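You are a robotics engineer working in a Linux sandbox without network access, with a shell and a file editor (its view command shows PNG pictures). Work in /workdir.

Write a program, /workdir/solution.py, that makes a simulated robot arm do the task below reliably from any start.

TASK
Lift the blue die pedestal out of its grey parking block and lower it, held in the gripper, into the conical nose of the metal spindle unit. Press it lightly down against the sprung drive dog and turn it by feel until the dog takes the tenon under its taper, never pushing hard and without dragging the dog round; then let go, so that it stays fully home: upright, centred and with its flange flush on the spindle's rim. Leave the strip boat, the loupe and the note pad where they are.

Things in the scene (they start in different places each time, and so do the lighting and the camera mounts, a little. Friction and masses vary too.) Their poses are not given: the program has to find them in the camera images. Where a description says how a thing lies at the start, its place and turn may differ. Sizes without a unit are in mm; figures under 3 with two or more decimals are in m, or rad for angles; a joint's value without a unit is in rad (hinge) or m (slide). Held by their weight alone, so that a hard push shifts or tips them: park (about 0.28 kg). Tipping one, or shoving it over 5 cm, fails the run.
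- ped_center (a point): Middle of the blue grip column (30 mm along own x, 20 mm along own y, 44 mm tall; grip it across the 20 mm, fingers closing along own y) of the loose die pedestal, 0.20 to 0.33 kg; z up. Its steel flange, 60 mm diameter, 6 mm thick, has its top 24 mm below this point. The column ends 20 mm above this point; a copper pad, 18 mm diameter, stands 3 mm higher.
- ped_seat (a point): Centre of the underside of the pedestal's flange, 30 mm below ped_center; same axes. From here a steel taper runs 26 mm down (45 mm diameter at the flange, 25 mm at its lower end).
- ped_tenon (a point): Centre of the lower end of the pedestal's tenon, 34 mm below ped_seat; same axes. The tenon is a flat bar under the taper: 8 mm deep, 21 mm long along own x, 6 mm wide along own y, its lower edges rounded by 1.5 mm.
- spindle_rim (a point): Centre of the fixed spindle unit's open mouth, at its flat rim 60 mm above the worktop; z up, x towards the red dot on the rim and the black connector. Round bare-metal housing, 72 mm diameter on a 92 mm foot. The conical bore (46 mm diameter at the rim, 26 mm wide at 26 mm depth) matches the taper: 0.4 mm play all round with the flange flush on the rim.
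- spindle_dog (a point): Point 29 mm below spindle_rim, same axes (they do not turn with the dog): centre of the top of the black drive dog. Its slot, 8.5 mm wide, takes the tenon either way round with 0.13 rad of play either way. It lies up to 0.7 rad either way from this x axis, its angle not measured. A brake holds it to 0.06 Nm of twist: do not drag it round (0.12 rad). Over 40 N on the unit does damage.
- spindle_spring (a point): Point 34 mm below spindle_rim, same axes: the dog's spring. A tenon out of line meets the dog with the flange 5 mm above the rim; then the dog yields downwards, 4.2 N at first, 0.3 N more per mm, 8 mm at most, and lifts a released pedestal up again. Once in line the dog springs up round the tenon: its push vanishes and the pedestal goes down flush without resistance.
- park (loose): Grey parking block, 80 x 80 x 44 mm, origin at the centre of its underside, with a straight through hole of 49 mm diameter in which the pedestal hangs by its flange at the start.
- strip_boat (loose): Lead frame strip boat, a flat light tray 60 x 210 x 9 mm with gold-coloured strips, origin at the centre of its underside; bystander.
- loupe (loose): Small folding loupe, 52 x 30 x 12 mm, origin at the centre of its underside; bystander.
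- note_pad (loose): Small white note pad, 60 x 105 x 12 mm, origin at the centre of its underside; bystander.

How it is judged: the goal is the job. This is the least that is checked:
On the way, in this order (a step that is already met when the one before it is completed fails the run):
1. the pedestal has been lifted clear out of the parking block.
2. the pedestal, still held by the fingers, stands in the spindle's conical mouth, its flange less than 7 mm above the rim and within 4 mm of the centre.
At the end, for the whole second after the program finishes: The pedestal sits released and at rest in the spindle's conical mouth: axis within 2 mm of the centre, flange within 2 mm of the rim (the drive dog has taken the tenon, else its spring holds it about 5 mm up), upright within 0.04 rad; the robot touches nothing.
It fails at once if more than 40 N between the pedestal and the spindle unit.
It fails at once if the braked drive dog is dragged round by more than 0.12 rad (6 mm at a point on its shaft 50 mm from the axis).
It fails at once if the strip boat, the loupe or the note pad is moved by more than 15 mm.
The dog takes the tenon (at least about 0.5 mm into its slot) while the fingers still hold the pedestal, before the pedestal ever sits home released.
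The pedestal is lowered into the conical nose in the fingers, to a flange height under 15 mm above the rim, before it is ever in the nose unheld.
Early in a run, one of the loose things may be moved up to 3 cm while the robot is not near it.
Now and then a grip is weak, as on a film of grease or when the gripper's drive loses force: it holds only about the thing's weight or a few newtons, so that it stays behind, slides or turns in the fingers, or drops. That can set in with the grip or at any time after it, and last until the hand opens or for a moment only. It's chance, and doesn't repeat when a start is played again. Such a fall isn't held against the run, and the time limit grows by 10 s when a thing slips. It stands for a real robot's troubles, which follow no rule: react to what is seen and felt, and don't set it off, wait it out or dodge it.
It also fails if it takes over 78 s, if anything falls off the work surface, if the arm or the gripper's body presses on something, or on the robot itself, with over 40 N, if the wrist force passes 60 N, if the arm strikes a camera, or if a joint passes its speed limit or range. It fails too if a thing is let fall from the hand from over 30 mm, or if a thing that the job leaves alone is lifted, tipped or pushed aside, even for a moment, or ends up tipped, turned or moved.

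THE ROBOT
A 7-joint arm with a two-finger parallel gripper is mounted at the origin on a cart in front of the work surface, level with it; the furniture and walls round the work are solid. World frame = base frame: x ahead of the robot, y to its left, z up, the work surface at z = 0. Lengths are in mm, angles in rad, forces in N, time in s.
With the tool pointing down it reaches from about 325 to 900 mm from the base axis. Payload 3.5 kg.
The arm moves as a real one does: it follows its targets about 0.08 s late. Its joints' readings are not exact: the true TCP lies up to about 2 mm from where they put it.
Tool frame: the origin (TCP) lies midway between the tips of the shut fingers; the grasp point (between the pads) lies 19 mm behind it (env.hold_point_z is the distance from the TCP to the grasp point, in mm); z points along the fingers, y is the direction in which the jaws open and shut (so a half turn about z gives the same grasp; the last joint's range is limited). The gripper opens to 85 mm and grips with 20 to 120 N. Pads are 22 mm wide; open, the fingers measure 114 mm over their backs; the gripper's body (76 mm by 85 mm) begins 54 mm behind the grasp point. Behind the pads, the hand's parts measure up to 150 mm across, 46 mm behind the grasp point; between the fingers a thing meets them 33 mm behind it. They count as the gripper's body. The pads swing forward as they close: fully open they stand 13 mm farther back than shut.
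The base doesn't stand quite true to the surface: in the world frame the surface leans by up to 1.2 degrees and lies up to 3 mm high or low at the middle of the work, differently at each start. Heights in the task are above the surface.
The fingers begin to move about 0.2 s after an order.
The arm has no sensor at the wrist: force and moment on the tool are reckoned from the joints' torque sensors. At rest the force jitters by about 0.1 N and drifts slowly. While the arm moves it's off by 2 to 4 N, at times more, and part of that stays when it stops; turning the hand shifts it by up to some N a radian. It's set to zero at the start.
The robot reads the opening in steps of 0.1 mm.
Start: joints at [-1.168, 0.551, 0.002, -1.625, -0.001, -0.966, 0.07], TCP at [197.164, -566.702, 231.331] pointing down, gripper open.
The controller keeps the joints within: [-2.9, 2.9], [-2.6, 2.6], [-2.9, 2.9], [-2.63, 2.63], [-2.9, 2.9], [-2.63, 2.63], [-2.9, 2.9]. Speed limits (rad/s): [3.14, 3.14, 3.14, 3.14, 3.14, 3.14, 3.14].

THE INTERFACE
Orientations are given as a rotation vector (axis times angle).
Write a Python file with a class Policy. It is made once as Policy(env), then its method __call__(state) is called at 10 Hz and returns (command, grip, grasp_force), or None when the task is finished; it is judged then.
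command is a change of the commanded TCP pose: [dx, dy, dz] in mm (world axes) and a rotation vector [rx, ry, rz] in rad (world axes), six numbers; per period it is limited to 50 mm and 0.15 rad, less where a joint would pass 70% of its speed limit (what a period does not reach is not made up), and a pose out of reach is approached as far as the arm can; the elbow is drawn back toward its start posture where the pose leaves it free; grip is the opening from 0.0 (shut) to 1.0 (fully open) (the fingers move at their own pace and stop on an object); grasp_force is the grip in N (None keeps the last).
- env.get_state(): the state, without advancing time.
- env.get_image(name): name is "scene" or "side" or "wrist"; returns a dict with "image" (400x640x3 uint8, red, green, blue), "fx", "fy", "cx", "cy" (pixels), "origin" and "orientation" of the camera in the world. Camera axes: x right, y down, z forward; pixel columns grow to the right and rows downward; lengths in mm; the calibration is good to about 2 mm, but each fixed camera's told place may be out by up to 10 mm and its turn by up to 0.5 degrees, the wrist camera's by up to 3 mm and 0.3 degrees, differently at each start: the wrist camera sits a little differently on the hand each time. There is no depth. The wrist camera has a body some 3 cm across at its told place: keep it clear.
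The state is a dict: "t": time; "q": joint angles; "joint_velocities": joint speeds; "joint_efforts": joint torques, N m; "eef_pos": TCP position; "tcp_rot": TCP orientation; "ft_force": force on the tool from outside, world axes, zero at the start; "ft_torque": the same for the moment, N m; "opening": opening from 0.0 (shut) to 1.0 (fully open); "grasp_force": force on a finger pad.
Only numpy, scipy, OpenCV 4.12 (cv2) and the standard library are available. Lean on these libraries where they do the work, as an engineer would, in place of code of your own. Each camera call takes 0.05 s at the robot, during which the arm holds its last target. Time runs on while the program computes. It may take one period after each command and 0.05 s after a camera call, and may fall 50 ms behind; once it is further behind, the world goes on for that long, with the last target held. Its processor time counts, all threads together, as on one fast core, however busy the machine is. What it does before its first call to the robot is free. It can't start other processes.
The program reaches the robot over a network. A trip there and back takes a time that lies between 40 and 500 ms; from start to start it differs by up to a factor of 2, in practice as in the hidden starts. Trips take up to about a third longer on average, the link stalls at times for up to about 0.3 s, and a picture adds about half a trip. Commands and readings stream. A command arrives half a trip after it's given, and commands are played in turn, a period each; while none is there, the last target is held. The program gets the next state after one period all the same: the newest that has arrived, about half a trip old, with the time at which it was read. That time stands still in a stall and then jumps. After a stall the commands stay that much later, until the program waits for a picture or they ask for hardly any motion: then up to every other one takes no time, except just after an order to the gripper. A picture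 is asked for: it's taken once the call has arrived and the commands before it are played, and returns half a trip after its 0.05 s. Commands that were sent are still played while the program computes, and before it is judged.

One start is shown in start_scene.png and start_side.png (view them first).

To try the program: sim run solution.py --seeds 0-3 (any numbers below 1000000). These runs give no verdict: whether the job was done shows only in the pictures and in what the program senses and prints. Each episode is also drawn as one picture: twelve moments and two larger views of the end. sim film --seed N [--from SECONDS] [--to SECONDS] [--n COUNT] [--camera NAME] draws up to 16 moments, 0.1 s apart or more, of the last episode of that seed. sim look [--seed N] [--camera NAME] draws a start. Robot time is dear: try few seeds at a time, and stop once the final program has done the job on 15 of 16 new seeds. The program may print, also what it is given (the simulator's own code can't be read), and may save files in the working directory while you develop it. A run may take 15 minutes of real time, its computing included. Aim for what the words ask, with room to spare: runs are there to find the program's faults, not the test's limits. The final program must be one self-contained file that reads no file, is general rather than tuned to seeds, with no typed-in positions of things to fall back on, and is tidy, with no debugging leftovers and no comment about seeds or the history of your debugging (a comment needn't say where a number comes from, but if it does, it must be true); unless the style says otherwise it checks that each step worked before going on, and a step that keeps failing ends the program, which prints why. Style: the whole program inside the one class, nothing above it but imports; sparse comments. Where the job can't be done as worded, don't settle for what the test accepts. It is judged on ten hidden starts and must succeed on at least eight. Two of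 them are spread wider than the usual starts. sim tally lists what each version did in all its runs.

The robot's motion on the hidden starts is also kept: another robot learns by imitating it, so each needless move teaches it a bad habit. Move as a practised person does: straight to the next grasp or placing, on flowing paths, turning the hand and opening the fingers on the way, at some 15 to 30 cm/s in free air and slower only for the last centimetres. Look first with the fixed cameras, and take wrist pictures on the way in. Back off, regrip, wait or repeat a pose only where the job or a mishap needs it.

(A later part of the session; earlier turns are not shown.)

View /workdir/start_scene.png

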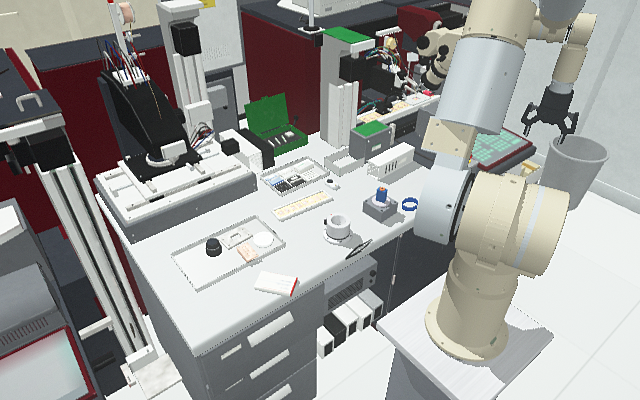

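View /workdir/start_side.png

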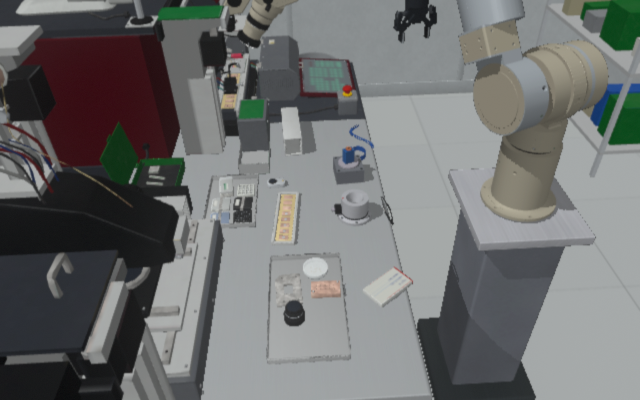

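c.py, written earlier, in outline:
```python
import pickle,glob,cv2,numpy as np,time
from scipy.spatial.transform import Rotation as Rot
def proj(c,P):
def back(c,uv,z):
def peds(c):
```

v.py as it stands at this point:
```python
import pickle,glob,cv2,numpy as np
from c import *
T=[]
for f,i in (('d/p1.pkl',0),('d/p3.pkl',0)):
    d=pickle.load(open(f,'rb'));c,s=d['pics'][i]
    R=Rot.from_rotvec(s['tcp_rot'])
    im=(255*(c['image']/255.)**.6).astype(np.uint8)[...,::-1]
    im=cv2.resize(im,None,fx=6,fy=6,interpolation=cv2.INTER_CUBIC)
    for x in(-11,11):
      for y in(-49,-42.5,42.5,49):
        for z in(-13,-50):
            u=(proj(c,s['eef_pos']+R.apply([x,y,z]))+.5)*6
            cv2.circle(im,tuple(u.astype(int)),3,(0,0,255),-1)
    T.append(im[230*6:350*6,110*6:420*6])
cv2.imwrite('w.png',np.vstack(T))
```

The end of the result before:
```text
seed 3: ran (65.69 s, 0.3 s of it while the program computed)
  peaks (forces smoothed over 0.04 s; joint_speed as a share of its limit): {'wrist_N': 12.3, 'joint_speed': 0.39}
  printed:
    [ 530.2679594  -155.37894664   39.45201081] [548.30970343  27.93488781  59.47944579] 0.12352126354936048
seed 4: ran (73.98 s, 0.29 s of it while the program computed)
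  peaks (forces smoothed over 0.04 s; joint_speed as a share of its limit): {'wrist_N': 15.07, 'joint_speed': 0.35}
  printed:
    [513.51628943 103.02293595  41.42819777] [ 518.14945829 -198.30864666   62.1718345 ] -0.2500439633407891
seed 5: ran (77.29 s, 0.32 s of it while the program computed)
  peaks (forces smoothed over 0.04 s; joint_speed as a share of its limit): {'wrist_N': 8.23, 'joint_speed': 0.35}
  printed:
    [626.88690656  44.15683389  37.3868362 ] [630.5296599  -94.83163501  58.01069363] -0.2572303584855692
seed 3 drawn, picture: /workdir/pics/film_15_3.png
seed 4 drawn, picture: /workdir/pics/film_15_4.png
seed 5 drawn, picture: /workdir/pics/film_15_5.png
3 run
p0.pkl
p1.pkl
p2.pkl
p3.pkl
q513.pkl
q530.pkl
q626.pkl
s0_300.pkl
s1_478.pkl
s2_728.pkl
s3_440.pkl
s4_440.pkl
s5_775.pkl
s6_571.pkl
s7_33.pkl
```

```bash
cd /workdir; cat > v.py <<'E'
import pickle,glob,cv2,numpy as np
from c import *
np.set_printoptions(precision=2,suppress=True,linewidth=200)
T=[]
for f in sorted(glob.glob('d/q*.pkl')):
    d=pickle.load(open(f,'rb'))
    T.append(np.hstack([cv2.resize((255*(d['pics'][i][0]['image'][130:370,170:370,::-1]/255)**.7).astype(np.uint8),None,fx=2,fy=2) for i in (13,15,17,19,20)]))
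    if '530' in f:
      for s,p,r,tag in d['log']:
        if tag not in('','lift'): print(tag,'%.2f'%s['t'],p-d['S'][:3,3],s['eef_pos']-d['S'][:3,3],'%.3f'%Rot.from_rotvec(s['tcp_rot']).as_euler('xyz')[2],s['ft_force'].round(1),'%.2f'%s['ft_torque'][2],*(('%.1f %.0f'%(s['opening']*85,s['grasp_force']),) if tag in('grasp','open') else ()))
cv2.imwrite('w.png',np.vstack(T))
E
python3 v.py > o.txt; head -c 29000 o.txt
```

View /workdir/w.png

```text
grasp 29.58 [ -19.28 -183.43   73.96] [ -19.23 -183.46   75.56] 0.000 [-1.1 -0.1 -1.9] -0.01 84.9 0
grasp 29.68 [ -19.22 -183.43   69.63] [ -19.26 -183.46   75.56] 0.000 [-0.9 -0.1 -1.5] -0.02 84.9 0
grasp 29.78 [ -19.11 -183.42   63.09] [ -19.33 -183.47   75.44] 0.001 [-1.2  0.3 -0.9] -0.01 84.9 0
grasp 29.88 [ -18.98 -183.4    54.9 ] [ -19.24 -183.49   73.93] 0.004 [-0.4 -0.9 -0.4] -0.05 84.9 0
grasp 29.98 [ -18.83 -183.39   45.6 ] [ -18.12 -183.66   69.74] 0.011 [-0.3  0.2 -0.7] 0.01 76.2 0
grasp 30.08 [ -18.68 -183.37   35.75] [ -18.66 -183.38   62.51] 0.021 [-1.8 -1.2 -0.9] -0.06 62.4 0
grasp 30.18 [ -18.52 -183.36   25.9 ] [ -18.87 -183.11   53.85] 0.032 [-0.9  0.3 -1.4] 0.01 47.9 0
grasp 30.28 [ -18.37 -183.35   16.6 ] [ -18.89 -183.23   44.43] 0.047 [-1.  -0.7 -1.9] -0.03 46.8 0
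grasp 30.38 [ -18.24 -183.33    8.4 ] [ -18.85 -183.44   34.62] 0.062 [-0.7 -0.6 -2.1] -0.03 46.8 0
grasp 30.48 [ -18.14 -183.32    1.87] [ -18.82 -183.58   24.87] 0.077 [-1.9 -0.9 -2.9] -0.05 46.8 0
grasp 30.58 [ -18.07 -183.32   -2.46] [ -18.6  -183.37   15.65] 0.092 [-1.6  0.2 -1.5] 0.00 46.8 0
grasp 30.68 [ -18.04 -183.31   -4.03] [ -18.4  -183.22    7.59] 0.105 [-0.9 -0.8 -2. ] -0.03 46.8 0
grasp 30.78 [ -18.04 -183.31   -4.03] [ -18.25 -183.11    1.21] 0.115 [-1.4  0.7 -2.7] 0.02 46.8 0
grasp 30.88 [ -18.04 -183.31   -4.03] [ -18.01 -183.05   -2.92] 0.122 [-0.7 -0.9  0. ] -0.05 46.8 0
grasp 30.98 [ -18.04 -183.31   -4.03] [ -18.22 -183.26   -4.25] 0.124 [-1.2 -0.3 -0. ] -0.02 46.8 0
grasp 31.48 [ -18.04 -183.31   -4.03] [ -17.81 -183.27   -3.97] 0.124 [-1.  -0.6 -1.9] -0.04 46.8 0
grasp 31.57 [ -18.04 -183.31   -4.03] [ -17.91 -183.25   -4.  ] 0.124 [-1.1 -0.7 -1.7] -0.04 46.8 0
grasp 31.68 [ -18.04 -183.31   -4.03] [ -17.92 -183.3    -3.99] 0.124 [-1.2 -0.8 -1.8] -0.04 46.8 0
grasp 31.77 [ -18.04 -183.31   -4.03] [ -18.02 -183.43   -3.98] 0.123 [-1.  -1.1 -1.2] -0.05 46.8 0
grasp 31.88 [ -18.04 -183.31   -4.03] [ -18.   -183.37   -4.02] 0.123 [-1.  -1.2 -1.4] -0.04 37.3 0
grasp 31.98 [ -18.04 -183.31   -4.03] [ -18.02 -183.31   -4.05] 0.124 [-0.5 -0.7 -2. ] -0.03 22.4 0
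grasp 32.08 [ -18.04 -183.31   -4.03] [ -17.82 -183.37   -3.86] 0.124 [-1.9  0.6  1.8] 0.00 19.2 60
grasp 32.17 [ -18.04 -183.31   -4.03] [ -17.74 -183.37   -3.85] 0.123 [-1.3 -0.2  0.3] -0.03 19.2 59
grasp 32.27 [ -18.04 -183.31   -4.03] [ -17.73 -183.37   -3.85] 0.124 [-1.3 -0.2  0.1] -0.03 19.2 59
grasp 32.38 [ -18.04 -183.31   -4.03] [ -17.74 -183.37   -3.85] 0.124 [-1.3 -0.4  0.7] -0.03 19.2 59
grasp 32.48 [ -18.04 -183.31   -4.03] [ -17.73 -183.37   -3.85] 0.124 [-1.3 -0.4  1.2] -0.04 19.2 59
grasp 32.58 [ -18.04 -183.31   -4.03] [ -17.73 -183.38   -3.86] 0.124 [-1.2 -0.4  1.6] -0.04 19.2 59
grasp 32.67 [ -18.04 -183.31   -4.03] [ -17.73 -183.37   -3.86] 0.124 [-1.2 -0.4  2.1] -0.05 19.2 59
down 38.84 [ 0.  0. 28.] [ 0.05 -0.04 28.11] -1.100 [ 0.8 -1.7 -3.7] -0.00
down 38.94 [ 0.  0. 28.] [ 0.04 -0.02 28.1 ] -1.100 [ 0.1 -1.2 -3.8] -0.01
down 39.04 [ 0.  0. 28.] [ 0.09 -0.04 28.08] -1.100 [ 0.3 -1.4 -3.2] -0.02
down 39.14 [ 0.  0. 28.] [-0.08  0.08 27.79] -1.100 [ 1.2 -0.7 -2.9] 0.03
down 39.24 [ 0.   0.  27.7] [-0.08  0.05 27.89] -1.100 [ 0.7 -0.8 -2.9] 0.03
down 39.34 [ 0.   0.  27.4] [ 0.01 -0.04 28.01] -1.100 [ 1.3 -0.  -2.6] 0.04
down 39.44 [ 0.   0.  27.1] [ 0.03 -0.04 28.01] -1.100 [ 1.1  0.2 -2.7] 0.04
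down 39.54 [ 0.   0.  26.8] [ 0.03 -0.03 27.73] -1.100 [ 0.5  0.1 -2.2] 0.02
down 39.64 [ 0.   0.  26.5] [-0.02 -0.03 27.36] -1.100 [ 0.1 -0.1 -0.8] -0.01
down 39.74 [ 0.   0.  26.2] [-0.02 -0.03 27.06] -1.100 [ 0.2 -0.9 -1.2] -0.01
down 39.84 [ 0.   0.  25.9] [-0.   -0.03 26.77] -1.100 [-0.3 -1.1 -1.5] -0.03
down 39.94 [ 0.   0.  25.6] [ 0.   -0.02 26.48] -1.100 [-1.5 -1.3 -1.4] -0.08
down 40.04 [ 0.   0.  25.3] [ 0.   -0.02 26.19] -1.100 [-0.9 -1.6 -1.8] -0.06
down 40.14 [ 0.  0. 25.] [ 0.   -0.02 25.89] -1.100 [-1.  -1.  -2.7] -0.05
down 40.24 [ 0.   0.  24.7] [ 0.   -0.02 25.58] -1.100 [-0.7 -1.2 -3.3] -0.04
down 40.34 [ 0.   0.  24.4] [ 0.   -0.02 25.28] -1.100 [-1.4 -1.6 -3.6] -0.08
down 40.44 [ 0.   0.  24.1] [ 0.   -0.01 24.98] -1.100 [-0.7 -2.1 -3.9] -0.05
down 40.54 [ 0.   0.  23.8] [ 0.01 -0.01 24.69] -1.100 [-0.8 -2.4 -3.3] -0.06
down 40.64 [ 0.   0.  23.5] [ 0.   -0.01 24.39] -1.100 [-0.7 -1.8 -3.2] -0.06
down 40.74 [ 0.   0.  23.2] [ 0.   -0.01 24.08] -1.100 [-2.  -0.9 -3. ] -0.10
down 40.84 [ 0.   0.  22.9] [ 0.   -0.01 23.79] -1.100 [-1.9 -0.5 -2.4] -0.10
down 40.94 [ 0.   0.  22.6] [ 0.   -0.01 23.49] -1.100 [-1.3 -0.2 -3.1] -0.07
down 41.04 [ 0.   0.  22.3] [ 0.   -0.01 23.18] -1.100 [-1.  -1.4 -2.9] -0.07
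down 41.14 [ 0.  0. 22.] [ 0.   -0.01 22.88] -1.100 [-1.3 -1.6 -2.7] -0.07
down 41.24 [ 0.   0.  21.7] [ 0.   -0.01 22.58] -1.100 [-1.  -0.9 -3.7] -0.06
down 41.34 [ 0.   0.  21.4] [ 0.   -0.01 22.28] -1.100 [-0.  -0.8 -4.5] -0.01
down 41.44 [ 0.   0.  21.1] [ 0.   -0.01 21.98] -1.100 [ 0.5 -0.7 -4.5] 0.02
down 41.54 [ 0.   0.  20.8] [-0.   -0.01 21.68] -1.100 [-0.4 -0.5 -4.8] -0.02
down 41.64 [ 0.   0.  20.5] [ 0.   -0.01 21.38] -1.100 [-0.5  0.2 -3.5] -0.02
down 41.74 [ 0.   0.  20.2] [ 0.   -0.01 21.08] -1.100 [-0.9 -0.7 -3.6] -0.05
down 41.84 [ 0.   0.  19.9] [ 0.   -0.01 20.78] -1.100 [-0.6 -0.8 -3.1] -0.05
down 41.94 [ 0.   0.  19.6] [ 0.   -0.01 20.49] -1.100 [-0.9 -1.  -2.2] -0.06
down 42.04 [ 0.   0.  19.3] [ 0.02 -0.   20.21] -1.100 [-0.5 -1.7 -3.1] -0.05
down 42.14 [ 0.  0. 19.] [ 0.02  0.   19.93] -1.100 [-0.4 -2.7 -3.4] -0.06
down 42.24 [ 0.   0.  18.7] [ 0.04  0.   19.67] -1.100 [-0.7 -2.5 -4.5] -0.08
down 42.34 [ 0.   0.  18.4] [ 0.07  0.01 19.41] -1.100 [-0.3 -1.5 -4.4] -0.04
down 42.44 [ 0.   0.  18.1] [ 0.09  0.01 19.16] -1.100 [-0.2 -0.5 -4.6] -0.02
down 42.54 [ 0.   0.  17.8] [ 0.12  0.02 18.93] -1.100 [ 0.2 -0.1 -4.2] -0.00
down 42.64 [ 0.   0.  17.5] [ 0.15  0.02 18.7 ] -1.100 [-0.1  0.2 -4.6] -0.02
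down 42.74 [ 0.   0.  17.2] [ 0.17 -0.   18.53] -1.100 [-0.4  0.3 -2.6] -0.02
down 42.84 [ 0.   0.  16.9] [ 0.21 -0.03 18.32] -1.100 [-0.7  0.5 -1. ] -0.00
down 42.94 [ 0.   0.  16.6] [ 0.21 -0.02 17.89] -1.100 [-1.6 -0.5 -0.6] -0.06
down 43.04 [ 0.   0.  16.3] [ 0.2  -0.02 17.44] -1.100 [-1.3 -1.  -1.3] -0.06
down 43.14 [ 0.  0. 16.] [ 0.21 -0.02 17.05] -1.100 [-0.2 -0.4  0.1] -0.00
down 43.24 [ 0.   0.  15.7] [ 0.2  -0.02 16.7 ] -1.100 [-0.7 -0.4  1.7] -0.04
down 43.34 [ 0.   0.  15.7] [ 0.2  -0.01 16.37] -1.100 [-1.6 -0.5  1.5] -0.07
down 43.44 [ 0.   0.  15.7] [ 0.19 -0.01 16.06] -1.100 [-0.5 -0.7  1.3] -0.04
down 43.54 [ 0.   0.  15.7] [ 0.18 -0.01 15.77] -1.100 [-0.4 -0.1  2. ] -0.04
[1, 0, 0] 44.03 [ 0.   0.  15.7] [ 0.12 -0.01 15.42] -1.100 [-1.   0.   1.3] -0.08
[1, 0, 0] 44.13 [ 0.   0.  15.7] [ 0.11 -0.01 15.47] -1.100 [-1.2  0.2  1. ] -0.09
[1, 0, 0] 44.23 [ 0.   0.  15.7] [ 0.11 -0.01 15.58] -1.100 [-1.1  0.3  1. ] -0.07
[1, 0, 0] 44.33 [ 0.   0.  15.7] [ 0.1  -0.01 15.65] -1.100 [-0.3  0.4  1.3] -0.05
[1, 0, 0] 44.43 [ 0.2  0.  15.7] [ 0.07 -0.01 15.69] -1.100 [-0.8  0.1  1.1] -0.06
[1, 0, 0] 44.53 [ 0.4  0.  15.7] [ 0.03 -0.02 15.7 ] -1.100 [-0.9  0.   1. ] -0.08
[1, 0, 0] 44.63 [ 0.6  0.  15.7] [-0.02 -0.03 15.71] -1.100 [-0.9  0.3  0.5] -0.07
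[1, 0, 0] 44.73 [ 0.8  0.  15.7] [ 0.01 -0.04 15.65] -1.100 [-1.   0.3  0.6] -0.07
[1, 0, 0] 44.83 [ 1.   0.  15.7] [ 0.05 -0.04 15.58] -1.100 [-1.   0.5  0.6] -0.05
[1, 0, 0] 44.93 [ 1.2  0.  15.7] [ 0.07 -0.05 15.51] -1.100 [-1.8  0.2  0.6] -0.09
[1, 0, 0] 45.03 [ 1.4  0.  15.7] [ 0.12 -0.06 15.49] -1.100 [-2.3  0.6  0.5] -0.09
[1, 0, 0] 45.13 [ 1.6  0.  15.7] [ 0.21 -0.07 15.53] -1.100 [-2.7 -0.1 -0.2] -0.09
[1, 0, 0] 45.23 [ 1.8  0.  15.7] [ 0.32 -0.06 15.54] -1.100 [-2.6 -0.3 -0.2] -0.06
[1, 0, 0] 45.33 [ 2.   0.  15.7] [ 0.76 -0.13 15.62] -1.100 [-3.2  0.5 -0.7] -0.06
[1, 0, 0] 45.43 [ 2.2  0.  15.7] [ 0.89 -0.17 15.65] -1.100 [-3.8  1.  -0.1] -0.03
[1, 0, 0] 45.53 [ 2.4  0.  15.7] [ 0.93 -0.18 15.65] -1.100 [-4.6  0.9  0.3] -0.06
[1, 0, 0] 45.63 [ 2.6  0.  15.7] [ 0.96 -0.18 15.66] -1.100 [-5.5  0.7  0.4] -0.04
[1, 0, 0] 45.73 [ 2.6  0.  15.7] [ 1.   -0.2  15.66] -1.100 [-6.6  0.8  0.7] -0.05
[1, 0, 0] 45.83 [ 2.6  0.  15.7] [ 1.04 -0.23 15.67] -1.100 [-7.2  0.9  1.3] -0.03
[1, 0, 0] 45.93 [ 2.6  0.  15.7] [ 1.05 -0.23 15.67] -1.100 [-7.3  0.7  1.8] -0.02
[1, 0, 0] 46.03 [ 2.6  0.  15.7] [ 1.06 -0.25 15.66] -1.100 [-7.7  0.3  2.2] -0.04
back 46.13 [ 2.33  0.   15.7 ] [ 1.08 -0.28 15.64] -1.100 [-8.1 -0.1  2.5] -0.05
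back 46.23 [ 1.68  0.   15.7 ] [ 1.08 -0.3  15.63] -1.100 [-8.3  0.   3.1] -0.05
back 46.33 [ 0.92  0.   15.7 ] [ 1.09 -0.32 15.6 ] -1.100 [-8.5  0.2  3. ] -0.06
back 46.43 [ 0.27  0.   15.7 ] [ 1.08 -0.34 15.58] -1.101 [-7.6 -0.4  3.2] -0.06
back 46.53 [ 0.   0.  15.7] [ 1.03 -0.33 15.58] -1.101 [-5.6 -0.6  0.9] -0.05
[-1, 0, 0] 46.63 [ 0.   0.  15.7] [ 0.97 -0.31 15.59] -1.100 [-4.5 -1.5  0.4] -0.05
[-1, 0, 0] 46.73 [ 0.   0.  15.7] [ 0.95 -0.23 15.74] -1.100 [-3.3 -1.3  0.4] -0.03
[-1, 0, 0] 46.83 [ 0.   0.  15.7] [ 0.96 -0.18 15.88] -1.100 [-1.7 -1.9 -0.1] -0.02
[-1, 0, 0] 46.93 [ 0.   0.  15.7] [ 0.93 -0.14 15.91] -1.100 [-1.2 -2.2  0.1] -0.02
[-1, 0, 0] 47.03 [-0.2  0.  15.7] [ 0.89 -0.1  15.89] -1.100 [-1.  -1.9  0.4] -0.00
[-1, 0, 0] 47.13 [-0.4  0.  15.7] [ 0.85 -0.03 15.88] -1.100 [-0.1 -2.3  0.2] 0.00
[-1, 0, 0] 47.23 [-0.6  0.  15.7] [ 0.8   0.04 15.87] -1.100 [-0.1 -2.6 -0.1] -0.01
[-1, 0, 0] 47.33 [-0.8  0.  15.7] [ 0.6   0.23 15.87] -1.100 [-0.1 -3.2 -0.8] -0.05
[-1, 0, 0] 47.43 [-1.   0.  15.7] [ 0.31  0.37 15.86] -1.100 [ 0.2 -1.6 -0.3] -0.04
[-1, 0, 0] 47.53 [-1.2  0.  15.7] [-0.04  0.44 15.81] -1.100 [ 0.7 -1.7  0.1] -0.04
[-1, 0, 0] 47.63 [-1.4  0.  15.7] [-0.4   0.42 15.76] -1.100 [ 0.1 -2.4  0. ] -0.06
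[-1, 0, 0] 47.73 [-1.6  0.  15.7] [-0.78  0.34 15.73] -1.100 [ 1.  -2.2  0.2] -0.03
[-1, 0, 0] 47.83 [-1.8  0.  15.7] [-1.14  0.23 15.7 ] -1.100 [ 1.3 -1.   0.5] -0.00
[-1, 0, 0] 47.93 [-2.   0.  15.7] [-1.34  0.14 15.71] -1.100 [ 1.4 -0.1  0.4] 0.02
[-1, 0, 0] 48.03 [-2.2  0.  15.7] [-1.44  0.07 15.74] -1.100 [ 1.8 -0.7  0.2] 0.00
[-1, 0, 0] 48.13 [-2.4  0.  15.7] [-1.51  0.04 15.78] -1.100 [ 1.5 -0.5  0.2] -0.01
[-1, 0, 0] 48.23 [-2.6  0.  15.7] [-1.58 -0.02 15.82] -1.100 [ 2.4 -0.7 -0.2] -0.00
[-1, 0, 0] 48.33 [-2.8  0.  15.7] [-1.65 -0.05 15.86] -1.100 [ 3.2 -0.5  0.5] 0.02
[-1, 0, 0] 48.43 [-3.   0.  15.7] [-1.71 -0.07 15.9 ] -1.100 [ 3.7 -0.2  0.9] 0.03
[-1, 0, 0] 48.53 [-3.2  0.  15.7] [-1.75 -0.09 15.93] -1.100 [3.8 0.3 0.8] 0.01
[-1, 0, 0] 48.63 [-3.4  0.  15.7] [-1.81 -0.11 15.97] -1.100 [ 4.2 -0.   1.3] -0.01
[-1, 0, 0] 48.73 [-3.4  0.  15.7] [-1.86 -0.14 16.02] -1.100 [ 4.7 -0.2  1.6] -0.01
[-1, 0, 0] 48.83 [-3.4  0.  15.7] [-1.9  -0.14 16.04] -1.100 [ 5.6 -0.3  1.6] -0.02
[-1, 0, 0] 48.93 [-3.4  0.  15.7] [-1.95 -0.17 16.08] -1.100 [ 5.5 -0.2  1.5] -0.01
[-1, 0, 0] 49.03 [-3.4  0.  15.7] [-1.95 -0.17 16.09] -1.100 [ 6.  -0.3  1.4] 0.00
back 49.13 [-3.05  0.   15.7 ] [-1.95 -0.16 16.09] -1.100 [ 6.1 -0.5  1.5] 0.01
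back 49.23 [-2.2  0.  15.7] [-1.95 -0.16 16.09] -1.100 [ 6.1 -0.8  1.3] -0.00
back 49.33 [-1.2  0.  15.7] [-1.95 -0.16 16.09] -1.100 [ 6.1 -0.9  1.7] -0.00
back 49.43 [-0.35  0.   15.7 ] [-1.94 -0.17 16.09] -1.100 [ 6.  -0.5  2.4] 0.00
back 49.53 [ 0.   0.  15.7] [-1.91 -0.17 16.13] -1.100 [ 4.5 -1.   0.4] 0.01
[0, 1, 0] 49.63 [ 0.   0.  15.7] [-1.78 -0.15 16.07] -1.100 [ 3.2 -0.8  1.6] 0.02
[0, 1, 0] 49.73 [ 0.   0.  15.7] [-1.55 -0.13 15.7 ] -1.100 [ 1.9 -1.3  2.7] 0.03
[0, 1, 0] 49.83 [ 0.   0.  15.7] [-1.4  -0.11 15.47] -1.100 [ 1.1 -1.9  2.2] 0.02
[0, 1, 0] 49.93 [ 0.   0.  15.7] [-1.36 -0.1  15.42] -1.100 [ 0.6 -1.9  1.7] 0.01
[0, 1, 0] 50.03 [ 0.   0.2 15.7] [-1.34 -0.09 15.41] -1.100 [ 0.3 -2.   1.4] 0.01
[0, 1, 0] 50.13 [ 0.   0.4 15.7] [-1.31 -0.07 15.41] -1.100 [-0.5 -2.1  1.2] -0.01
[0, 1, 0] 50.23 [ 0.   0.6 15.7] [-1.26 -0.04 15.4 ] -1.100 [-1.1 -1.7  0.9] -0.01
[0, 1, 0] 50.33 [ 0.   0.8 15.7] [-1.06  0.03 15.39] -1.100 [-1.5 -1.6  0.7] -0.01
[0, 1, 0] 50.43 [ 0.   1.  15.7] [-0.64  0.15 15.44] -1.101 [-1.3 -1.7  0.5] -0.00
[0, 1, 0] 50.53 [ 0.   1.2 15.7] [-0.37  0.19 15.48] -1.101 [-1.  -1.8  0.4] 0.00
[0, 1, 0] 50.63 [ 0.   1.4 15.7] [-0.25  0.27 15.5 ] -1.101 [-0.6 -2.3  0.1] 0.01
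[0, 1, 0] 50.73 [ 0.   1.6 15.7] [-0.04  0.49 15.56] -1.101 [-1.4 -2.1  0.1] -0.02
[0, 1, 0] 50.83 [ 0.   1.8 15.7] [-0.04  0.55 15.6 ] -1.101 [-1.4 -2.7  0.1] -0.02
[0, 1, 0] 50.93 [ 0.   2.  15.7] [-0.06  0.61 15.63] -1.101 [-1.7 -4.   0.1] -0.05
[0, 1, 0] 51.03 [ 0.   2.2 15.7] [-0.07  0.66 15.66] -1.101 [-1.6 -4.4  0.5] -0.04
[0, 1, 0] 51.13 [ 0.   2.4 15.7] [-0.09  0.71 15.68] -1.101 [-1.3 -5.8  1.3] -0.04
[0, 1, 0] 51.23 [ 0.   2.6 15.7] [-0.1   0.77 15.71] -1.101 [-1.3 -7.   1.1] -0.04
[0, 1, 0] 51.33 [ 0.   2.6 15.7] [-0.11  0.79 15.72] -1.101 [-1.1 -7.5  1.2] -0.04
[0, 1, 0] 51.43 [ 0.   2.6 15.7] [-0.11  0.82 15.74] -1.101 [-1.4 -7.5  1.1] -0.05
[0, 1, 0] 51.53 [ 0.   2.6 15.7] [-0.12  0.84 15.76] -1.101 [-1.7 -8.1  0.8] -0.05
[0, 1, 0] 51.63 [ 0.   2.6 15.7] [-0.12  0.85 15.79] -1.101 [-1.8 -7.9  0.3] -0.05
back 51.73 [ 0.    2.33 15.7 ] [-0.13  0.85 15.8 ] -1.101 [-2.  -8.   0.2] -0.06
back 51.83 [ 0.    1.68 15.7 ] [-0.12  0.86 15.81] -1.101 [-1.9 -7.7  0.1] -0.04
back 51.93 [ 0.    0.92 15.7 ] [-0.12  0.86 15.82] -1.101 [-2.  -7.8  0.1] -0.05
back 52.03 [ 0.    0.27 15.7 ] [-0.12  0.87 15.83] -1.100 [-2.1 -7.9  0.3] -0.06
back 52.13 [ 0.   0.  15.7] [-0.1   0.84 15.84] -1.100 [-2.  -6.9  0.5] -0.03
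[0, -1, 0] 52.23 [ 0.   0.  15.7] [-0.07  0.77 15.81] -1.099 [-2.6 -5.3  0.2] -0.02
[0, -1, 0] 52.33 [ 0.   0.  15.7] [-0.02  0.71 15.78] -1.099 [-2.6 -3.7  0.1] -0.01
[0, -1, 0] 52.43 [ 0.   0.  15.7] [ 0.02  0.66 15.75] -1.099 [-3.2 -3.3  0.6] -0.02
[0, -1, 0] 52.53 [ 0.   0.  15.7] [ 0.04  0.62 15.72] -1.099 [-3.1 -2.6  0.7] -0.02
[0, -1, 0] 52.63 [ 0.  -0.2 15.7] [ 0.06  0.58 15.69] -1.099 [-4.  -2.6  0.7] -0.06
[0, -1, 0] 52.73 [ 0.  -0.4 15.7] [ 0.07  0.55 15.67] -1.099 [-3.9 -2.5  0.6] -0.07
[0, -1, 0] 52.83 [ 0.  -0.6 15.7] [ 0.09  0.51 15.65] -1.099 [-3.8 -2.3  0.3] -0.06
[0, -1, 0] 52.93 [ 0.  -0.8 15.7] [ 0.17  0.42 15.62] -1.100 [-3.2 -1.3 -0. ] -0.05
[0, -1, 0] 53.03 [ 0.  -1.  15.7] [ 0.36  0.27 15.65] -1.100 [-3.1 -0.9 -0. ] -0.07
[0, -1, 0] 53.13 [ 0.  -1.2 15.7] [ 0.52  0.12 15.69] -1.100 [-2.4 -0.8 -1. ] -0.07
[0, -1, 0] 53.23 [ 0.  -1.4 15.7] [ 0.61 -0.08 15.72] -1.100 [-1.4 -0.1 -0.5] -0.04
[0, -1, 0] 53.33 [ 0.  -1.6 15.7] [ 0.66 -0.33 15.74] -1.100 [-1.2  1.2  0.3] -0.05
[0, -1, 0] 53.43 [ 0.  -1.8 15.7] [ 0.66 -0.66 15.74] -1.100 [-1.4  1.  -0.8] -0.05
[0, -1, 0] 53.53 [ 0.  -2.  15.7] [ 0.6  -1.   15.73] -1.100 [-1.2  0.2 -1.7] -0.07
[0, -1, 0] 53.63 [ 0.  -2.2 15.7] [ 0.52 -1.29 15.71] -1.100 [-1.4 -0.1 -0.9] -0.06
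[0, -1, 0] 53.73 [ 0.  -2.4 15.7] [ 0.43 -1.55 15.69] -1.100 [-1.1  0.1 -0.2] -0.05
[0, -1, 0] 53.83 [ 0.  -2.6 15.7] [ 0.38 -1.64 15.71] -1.100 [-1.2  0.3 -0.4] -0.06
[0, -1, 0] 53.93 [ 0.  -2.8 15.7] [ 0.34 -1.71 15.73] -1.100 [-1.   1.6  0. ] -0.05
[0, -1, 0] 54.03 [ 0.  -3.  15.7] [ 0.31 -1.78 15.74] -1.100 [-1.1  1.9  1. ] -0.06
[0, -1, 0] 54.13 [ 0.  -3.2 15.7] [ 0.3  -1.84 15.74] -1.100 [-0.9  2.5  1.7] -0.04
[0, -1, 0] 54.23 [ 0.  -3.2 15.7] [ 0.29 -1.92 15.75] -1.099 [-0.8  3.3  2.2] -0.03
[0, -1, 0] 54.33 [ 0.  -3.2 15.7] [ 0.29 -1.98 15.75] -1.099 [-0.5  4.4  3.3] -0.03
[0, -1, 0] 54.43 [ 0.  -3.2 15.7] [ 0.29 -2.02 15.76] -1.099 [-0.8  5.1  3.6] -0.03
[0, -1, 0] 54.53 [ 0.  -3.2 15.7] [ 0.29 -2.02 15.75] -1.099 [-0.7  5.   3.5] -0.02
back 54.63 [ 0.   -2.87 15.7 ] [ 0.29 -2.02 15.75] -1.099 [-0.7  5.   3.7] -0.03
back 54.73 [ 0.   -2.07 15.7 ] [ 0.29 -2.02 15.75] -1.099 [-0.8  5.   3.7] -0.03
back 54.83 [ 0.   -1.13 15.7 ] [ 0.29 -2.02 15.75] -1.099 [-0.8  5.   3.6] -0.04
back 54.93 [ 0.   -0.33 15.7 ] [ 0.29 -2.02 15.75] -1.099 [-0.7  4.9  3.7] -0.03
back 55.03 [ 0.   0.  15.7] [ 0.25 -1.93 15.75] -1.100 [-1.   3.7  2.1] -0.06
sweep 55.13 [ 0.   0.  15.7] [ 0.13 -1.77 15.77] -1.100 [0.3 0.7 1. ] -0.03
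sweep 55.23 [ 0.   0.  15.7] [-0.02 -1.61 15.85] -1.100 [ 0.7 -0.5  0.4] -0.00
sweep 55.33 [ 0.   0.  15.7] [-0.27 -1.37 15.87] -1.100 [-0.3 -2.4  1.4] -0.04
sweep 55.43 [ 0.   0.  15.7] [-0.41 -1.13 15.86] -1.100 [-0.9 -2.1  0.5] -0.04
sweep 55.53 [ 0.   0.  15.7] [-0.46 -0.97 15.85] -1.100 [-1.6 -2.5  0.3] -0.08
sweep 55.63 [ 0.   0.  15.7] [-0.49 -0.84 15.85] -1.100 [-2.  -2.5  1.1] -0.10
sweep 55.73 [ 0.   0.  15.7] [-0.54 -0.67 15.82] -1.100 [-1.8 -3.2  1.5] -0.09
sweep 55.83 [ 0.   0.  15.7] [-0.55 -0.55 15.81] -1.097 [-1.9 -2.5  0.9] -0.08
sweep 55.93 [ 0.   0.  15.7] [-0.33  0.26 15.4 ] -1.079 [-1.1 -2.1  0.9] -0.03
sweep 56.03 [ 0.   0.  15.7] [-0.18  0.34 15.38] -1.059 [-1.  -2.3  1.4] -0.05
sweep 56.13 [ 0.   0.  15.7] [-0.09  0.33 15.54] -1.039 [-0.1 -3.7  0.4] -0.04
sweep 56.23 [ 0.   0.  15.7] [ 0.    0.3  15.66] -1.019 [-0.4 -2.2 -1.4] -0.04
sweep 56.33 [ 0.   0.  15.7] [ 0.07  0.25 15.71] -0.999 [ 1.3 -2.7 -1.6] 0.01
sweep 56.43 [ 0.   0.  15.7] [ 0.12  0.2  15.72] -0.978 [ 0.7 -2.2 -0.7] -0.01
sweep 56.53 [ 0.   0.  15.7] [ 0.15  0.16 15.73] -0.958 [-0.3 -1.6 -0.3] -0.03
sweep 56.63 [ 0.   0.  15.7] [ 0.14  0.11 15.73] -0.938 [0.9 0.3 0.9] 0.03
sweep 56.73 [ 0.   0.  15.7] [ 0.08  0.06 15.71] -0.918 [ 0.3 -0.5  1. ] -0.01
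sweep 56.83 [ 0.   0.  15.7] [-0.07 -0.03 15.69] -0.898 [-0.7 -1.3 -0.4] -0.05
sweep 56.93 [ 0.   0.  15.7] [-0.17 -0.1  15.67] -0.878 [ 0.2 -2.7 -0.3] -0.01
sweep 57.03 [ 0.   0.  15.7] [-0.18 -0.12 15.67] -0.858 [-0.9 -1.2  0.3] -0.03
sweep 57.13 [ 0.   0.  15.7] [-0.09 -0.08 15.68] -0.838 [0.8 0.3 0.2] 0.06
sweep 57.23 [ 0.   0.  15.7] [-0.16 -0.19 15.69] -0.818 [-0.1 -0.3  1.3] 0.06
sweep 57.33 [ 0.   0.  15.7] [-0.12 -0.14 15.68] -0.798 [ 0.1 -0.9 -1.6] 0.05
sweep 57.43 [ 0.   0.  15.7] [-0.05 -0.09 15.7 ] -0.778 [-0.2 -0.9 -0.1] 0.03
sweep 57.53 [ 0.   0.  15.7] [-0.05 -0.06 15.69] -0.758 [ 0.3 -1.9 -0.4] 0.02
sweep 57.63 [ 0.   0.  15.7] [-0.22  0.05 15.38] -0.738 [ 0.1 -2.5 -3. ] 0.00
sweep 57.73 [ 0.   0.  15.7] [-0.28  0.09 15.36] -0.719 [-0.9 -2.  -4.2] -0.05
stop 57.83 [ 0.   0.  15.7] [-0.28  0.17 15.44] -0.699 [ 0.6 -1.9 -4.9] -0.01
stop 57.93 [ 0.   0.  15.7] [-0.11  0.2  15.56] -0.678 [ 0.1 -1.4 -4.2] -0.03
stop 58.03 [ 0.   0.  15.7] [ 0.04  0.13 15.68] -0.663 [-0.8 -0.3 -3.3] -0.05
stop 58.13 [ 0.   0.  15.7] [-0.06  0.28 15.65] -0.658 [-1.1 -1.7 -3.8] -0.09
stop 58.23 [ 0.   0.  15.7] [ 0.09  0.03 16.01] -0.659 [-0.5 -0.3 -3.8] -0.04
stop 58.33 [ 0.   0.  15.7] [ 0.39 -0.07 16.02] -0.660 [-1.1 -0.4 -3.4] -0.04
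stop 58.43 [ 0.   0.  15.7] [ 0.2   0.02 15.83] -0.660 [-1.  -0.4 -4.2] -0.05
seat 58.92 [ 0.   0.  15.7] [ 0.01  0.08 15.68] -0.660 [-2.  -0.  -4.9] -0.07
seat 59.02 [ 0.   0.  15.7] [-0.    0.06 15.68] -0.660 [-1.5 -0.2 -4.8] -0.07
seat 59.12 [ 0.   0.  15.7] [-0.03  0.05 15.69] -0.660 [-1.2  0.2 -4.9] -0.05
seat 59.23 [ 0.   0.  15.7] [ 0.01 -0.08 15.77] -0.660 [-1.1  0.  -5.4] -0.04
seat 59.33 [ 0.   0.  15.5] [ 0.02 -0.04 15.73] -0.660 [-1.2 -0.5 -5.6] -0.05
seat 59.42 [ 0.   0.  15.3] [-0.01  0.01 15.69] -0.660 [-1.4 -0.8 -5.3] -0.08
seat 59.52 [ 0.   0.  15.1] [ 0.    0.02 15.68] -0.660 [-1.3 -1.  -5.1] -0.08
seat 59.62 [ 0.   0.  14.9] [-0.01  0.02 15.51] -0.660 [-0.9 -0.1 -4.1] -0.05
seat 59.73 [ 0.   0.  14.7] [-0.1   0.01 15.26] -0.660 [-1.1  0.1 -3.5] -0.04
seat 59.83 [ 0.   0.  14.5] [-0.14  0.   15.06] -0.660 [-1.8 -0.2 -4.5] -0.08
seat 59.92 [ 0.   0.  14.3] [-0.19 -0.01 14.87] -0.660 [-1.4 -0.7 -3.6] -0.07
seat 60.02 [ 0.   0.  14.1] [-0.24 -0.02 14.68] -0.660 [-1.3 -0.9 -3.4] -0.07
seat 60.12 [ 0.   0.  13.9] [-0.29 -0.05 14.48] -0.660 [-0.8 -0.5 -3.5] -0.05
seat 60.23 [ 0.   0.  13.7] [-0.2  -0.1  14.29] -0.660 [-0.8 -0.4 -4.3] -0.03
seat 60.33 [ 0.   0.  13.5] [-0.14 -0.16 14.11] -0.660 [-0.9 -0.7 -5. ] -0.04
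seat 60.42 [ 0.   0.  13.3] [-0.12 -0.18 14.04] -0.660 [-1.6 -1.4 -2.8] -0.05
seat 60.52 [ 0.   0.  13.1] [-0.1  -0.21 14.  ] -0.660 [-2.3 -1.3  0.2] -0.03
seat 60.62 [ 0.   0.  12.9] [-0.08 -0.24 13.96] -0.660 [-2.5 -1.3  2.8] -0.00
seat 60.73 [ 0.   0.  12.9] [-0.05 -0.27 13.92] -0.660 [-3. -1.  6.] 0.03
seat 60.83 [ 0.   0.  12.9] [-0.04 -0.29 13.9 ] -0.660 [-3.8 -0.9  8.4] 0.01
seat 60.92 [ 0.   0.  12.9] [-0.02 -0.31 13.88] -0.660 [-3.9 -1.   9.9] 0.03
open 61.42 [ 0.   0.  12.9] [ 0.05 -0.33 13.88] -0.660 [-4.3 -1.2 10.6] 0.03 19.2 61
open 61.52 [ 0.   0.  12.9] [ 0.04 -0.33 13.88] -0.660 [-4.3 -1.2 10.4] 0.02 19.2 61
open 61.62 [ 0.   0.  12.9] [ 0.05 -0.33 13.88] -0.660 [-4.  -1.2 10.3] 0.04 19.2 61
open 61.72 [ 0.   0.  12.9] [ 0.05 -0.34 13.88] -0.660 [-4.  -1.3 10.8] 0.04 19.2 61
open 61.82 [ 0.   0.  12.9] [ 0.51  0.17 12.98] -0.660 [-1.3  0.2 -2.6] -0.05 28.8 0
open 61.92 [ 0.   0.  12.9] [ 0.43  0.32 12.82] -0.660 [-0.   0.7 -2.1] -0.00 43.6 0
open 62.02 [ 0.   0.  12.9] [ 0.39  0.11 12.81] -0.660 [-0.1  0.5 -2. ] 0.00 46.8 0
open 62.12 [ 0.   0.  12.9] [ 0.41  0.1  12.86] -0.660 [-0.5 -0.6 -2. ] -0.03 46.8 0
open 62.22 [ 0.   0.  12.9] [ 0.25  0.06 12.89] -0.660 [ 0.   0.3 -1.9] 0.00 46.8 0
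open 62.32 [ 0.   0.  12.9] [ 0.16  0.04 12.9 ] -0.660 [-0.2 -0.  -2.2] -0.02 46.8 0
open 62.42 [ 0.   0.  12.9] [ 0.09  0.03 12.9 ] -0.660 [-0.3 -0.3 -2. ] -0.03 46.8 0
open 62.90 [ 0.    0.   15.48] [ 0.01  0.01 12.9 ] -0.660 [-0.9 -0.1 -1.5] -0.04 46.8 0
open 63.00 [ 0.    0.   22.28] [ 0.    0.01 12.89] -0.660 [-1.3 -0.1 -1.7] -0.04 46.8 0
open 63.10 [ 0.    0.   31.88] [-0.25 -0.01 12.93] -0.660 [-1.1 -0.4 -0.8] -0.05 46.8 0
open 63.20 [ 0.   0.  42.9] [-1.06 -0.1  14.85] -0.660 [ 0.1 -1.  -2. ] -0.02 46.8 0
open 63.30 [ 0.    0.   53.92] [-0.79 -0.14 22.1 ] -0.660 [-1.4  0.2 -3. ] -0.05 46.8 0
open 63.40 [ 0.    0.   63.53] [-0.13 -0.06 32.74] -0.660 [ 0.5 -0.2 -3.8] -0.02 46.8 0
open 63.50 [ 0.    0.   70.32] [ 0.2   0.08 44.36] -0.660 [-1.8 -1.2 -2.5] -0.09 46.8 0
open 63.60 [ 0.   0.  72.9] [ 0.31  0.21 55.43] -0.661 [-1.1 -1.2 -2. ] -0.07 46.8 0
open 63.70 [ 0.   0.  72.9] [ 0.35  0.26 64.77] -0.661 [-1.4  0.4 -3.3] -0.04 46.8 0
open 63.80 [ 0.   0.  72.9] [ 0.46  0.16 71.13] -0.660 [-1.   0.4 -2.2] -0.03 46.8 0
open 63.90 [ 0.   0.  72.9] [ 0.26  0.12 73.25] -0.660 [-0.9 -0.8 -4.5] -0.05 46.8 0
```

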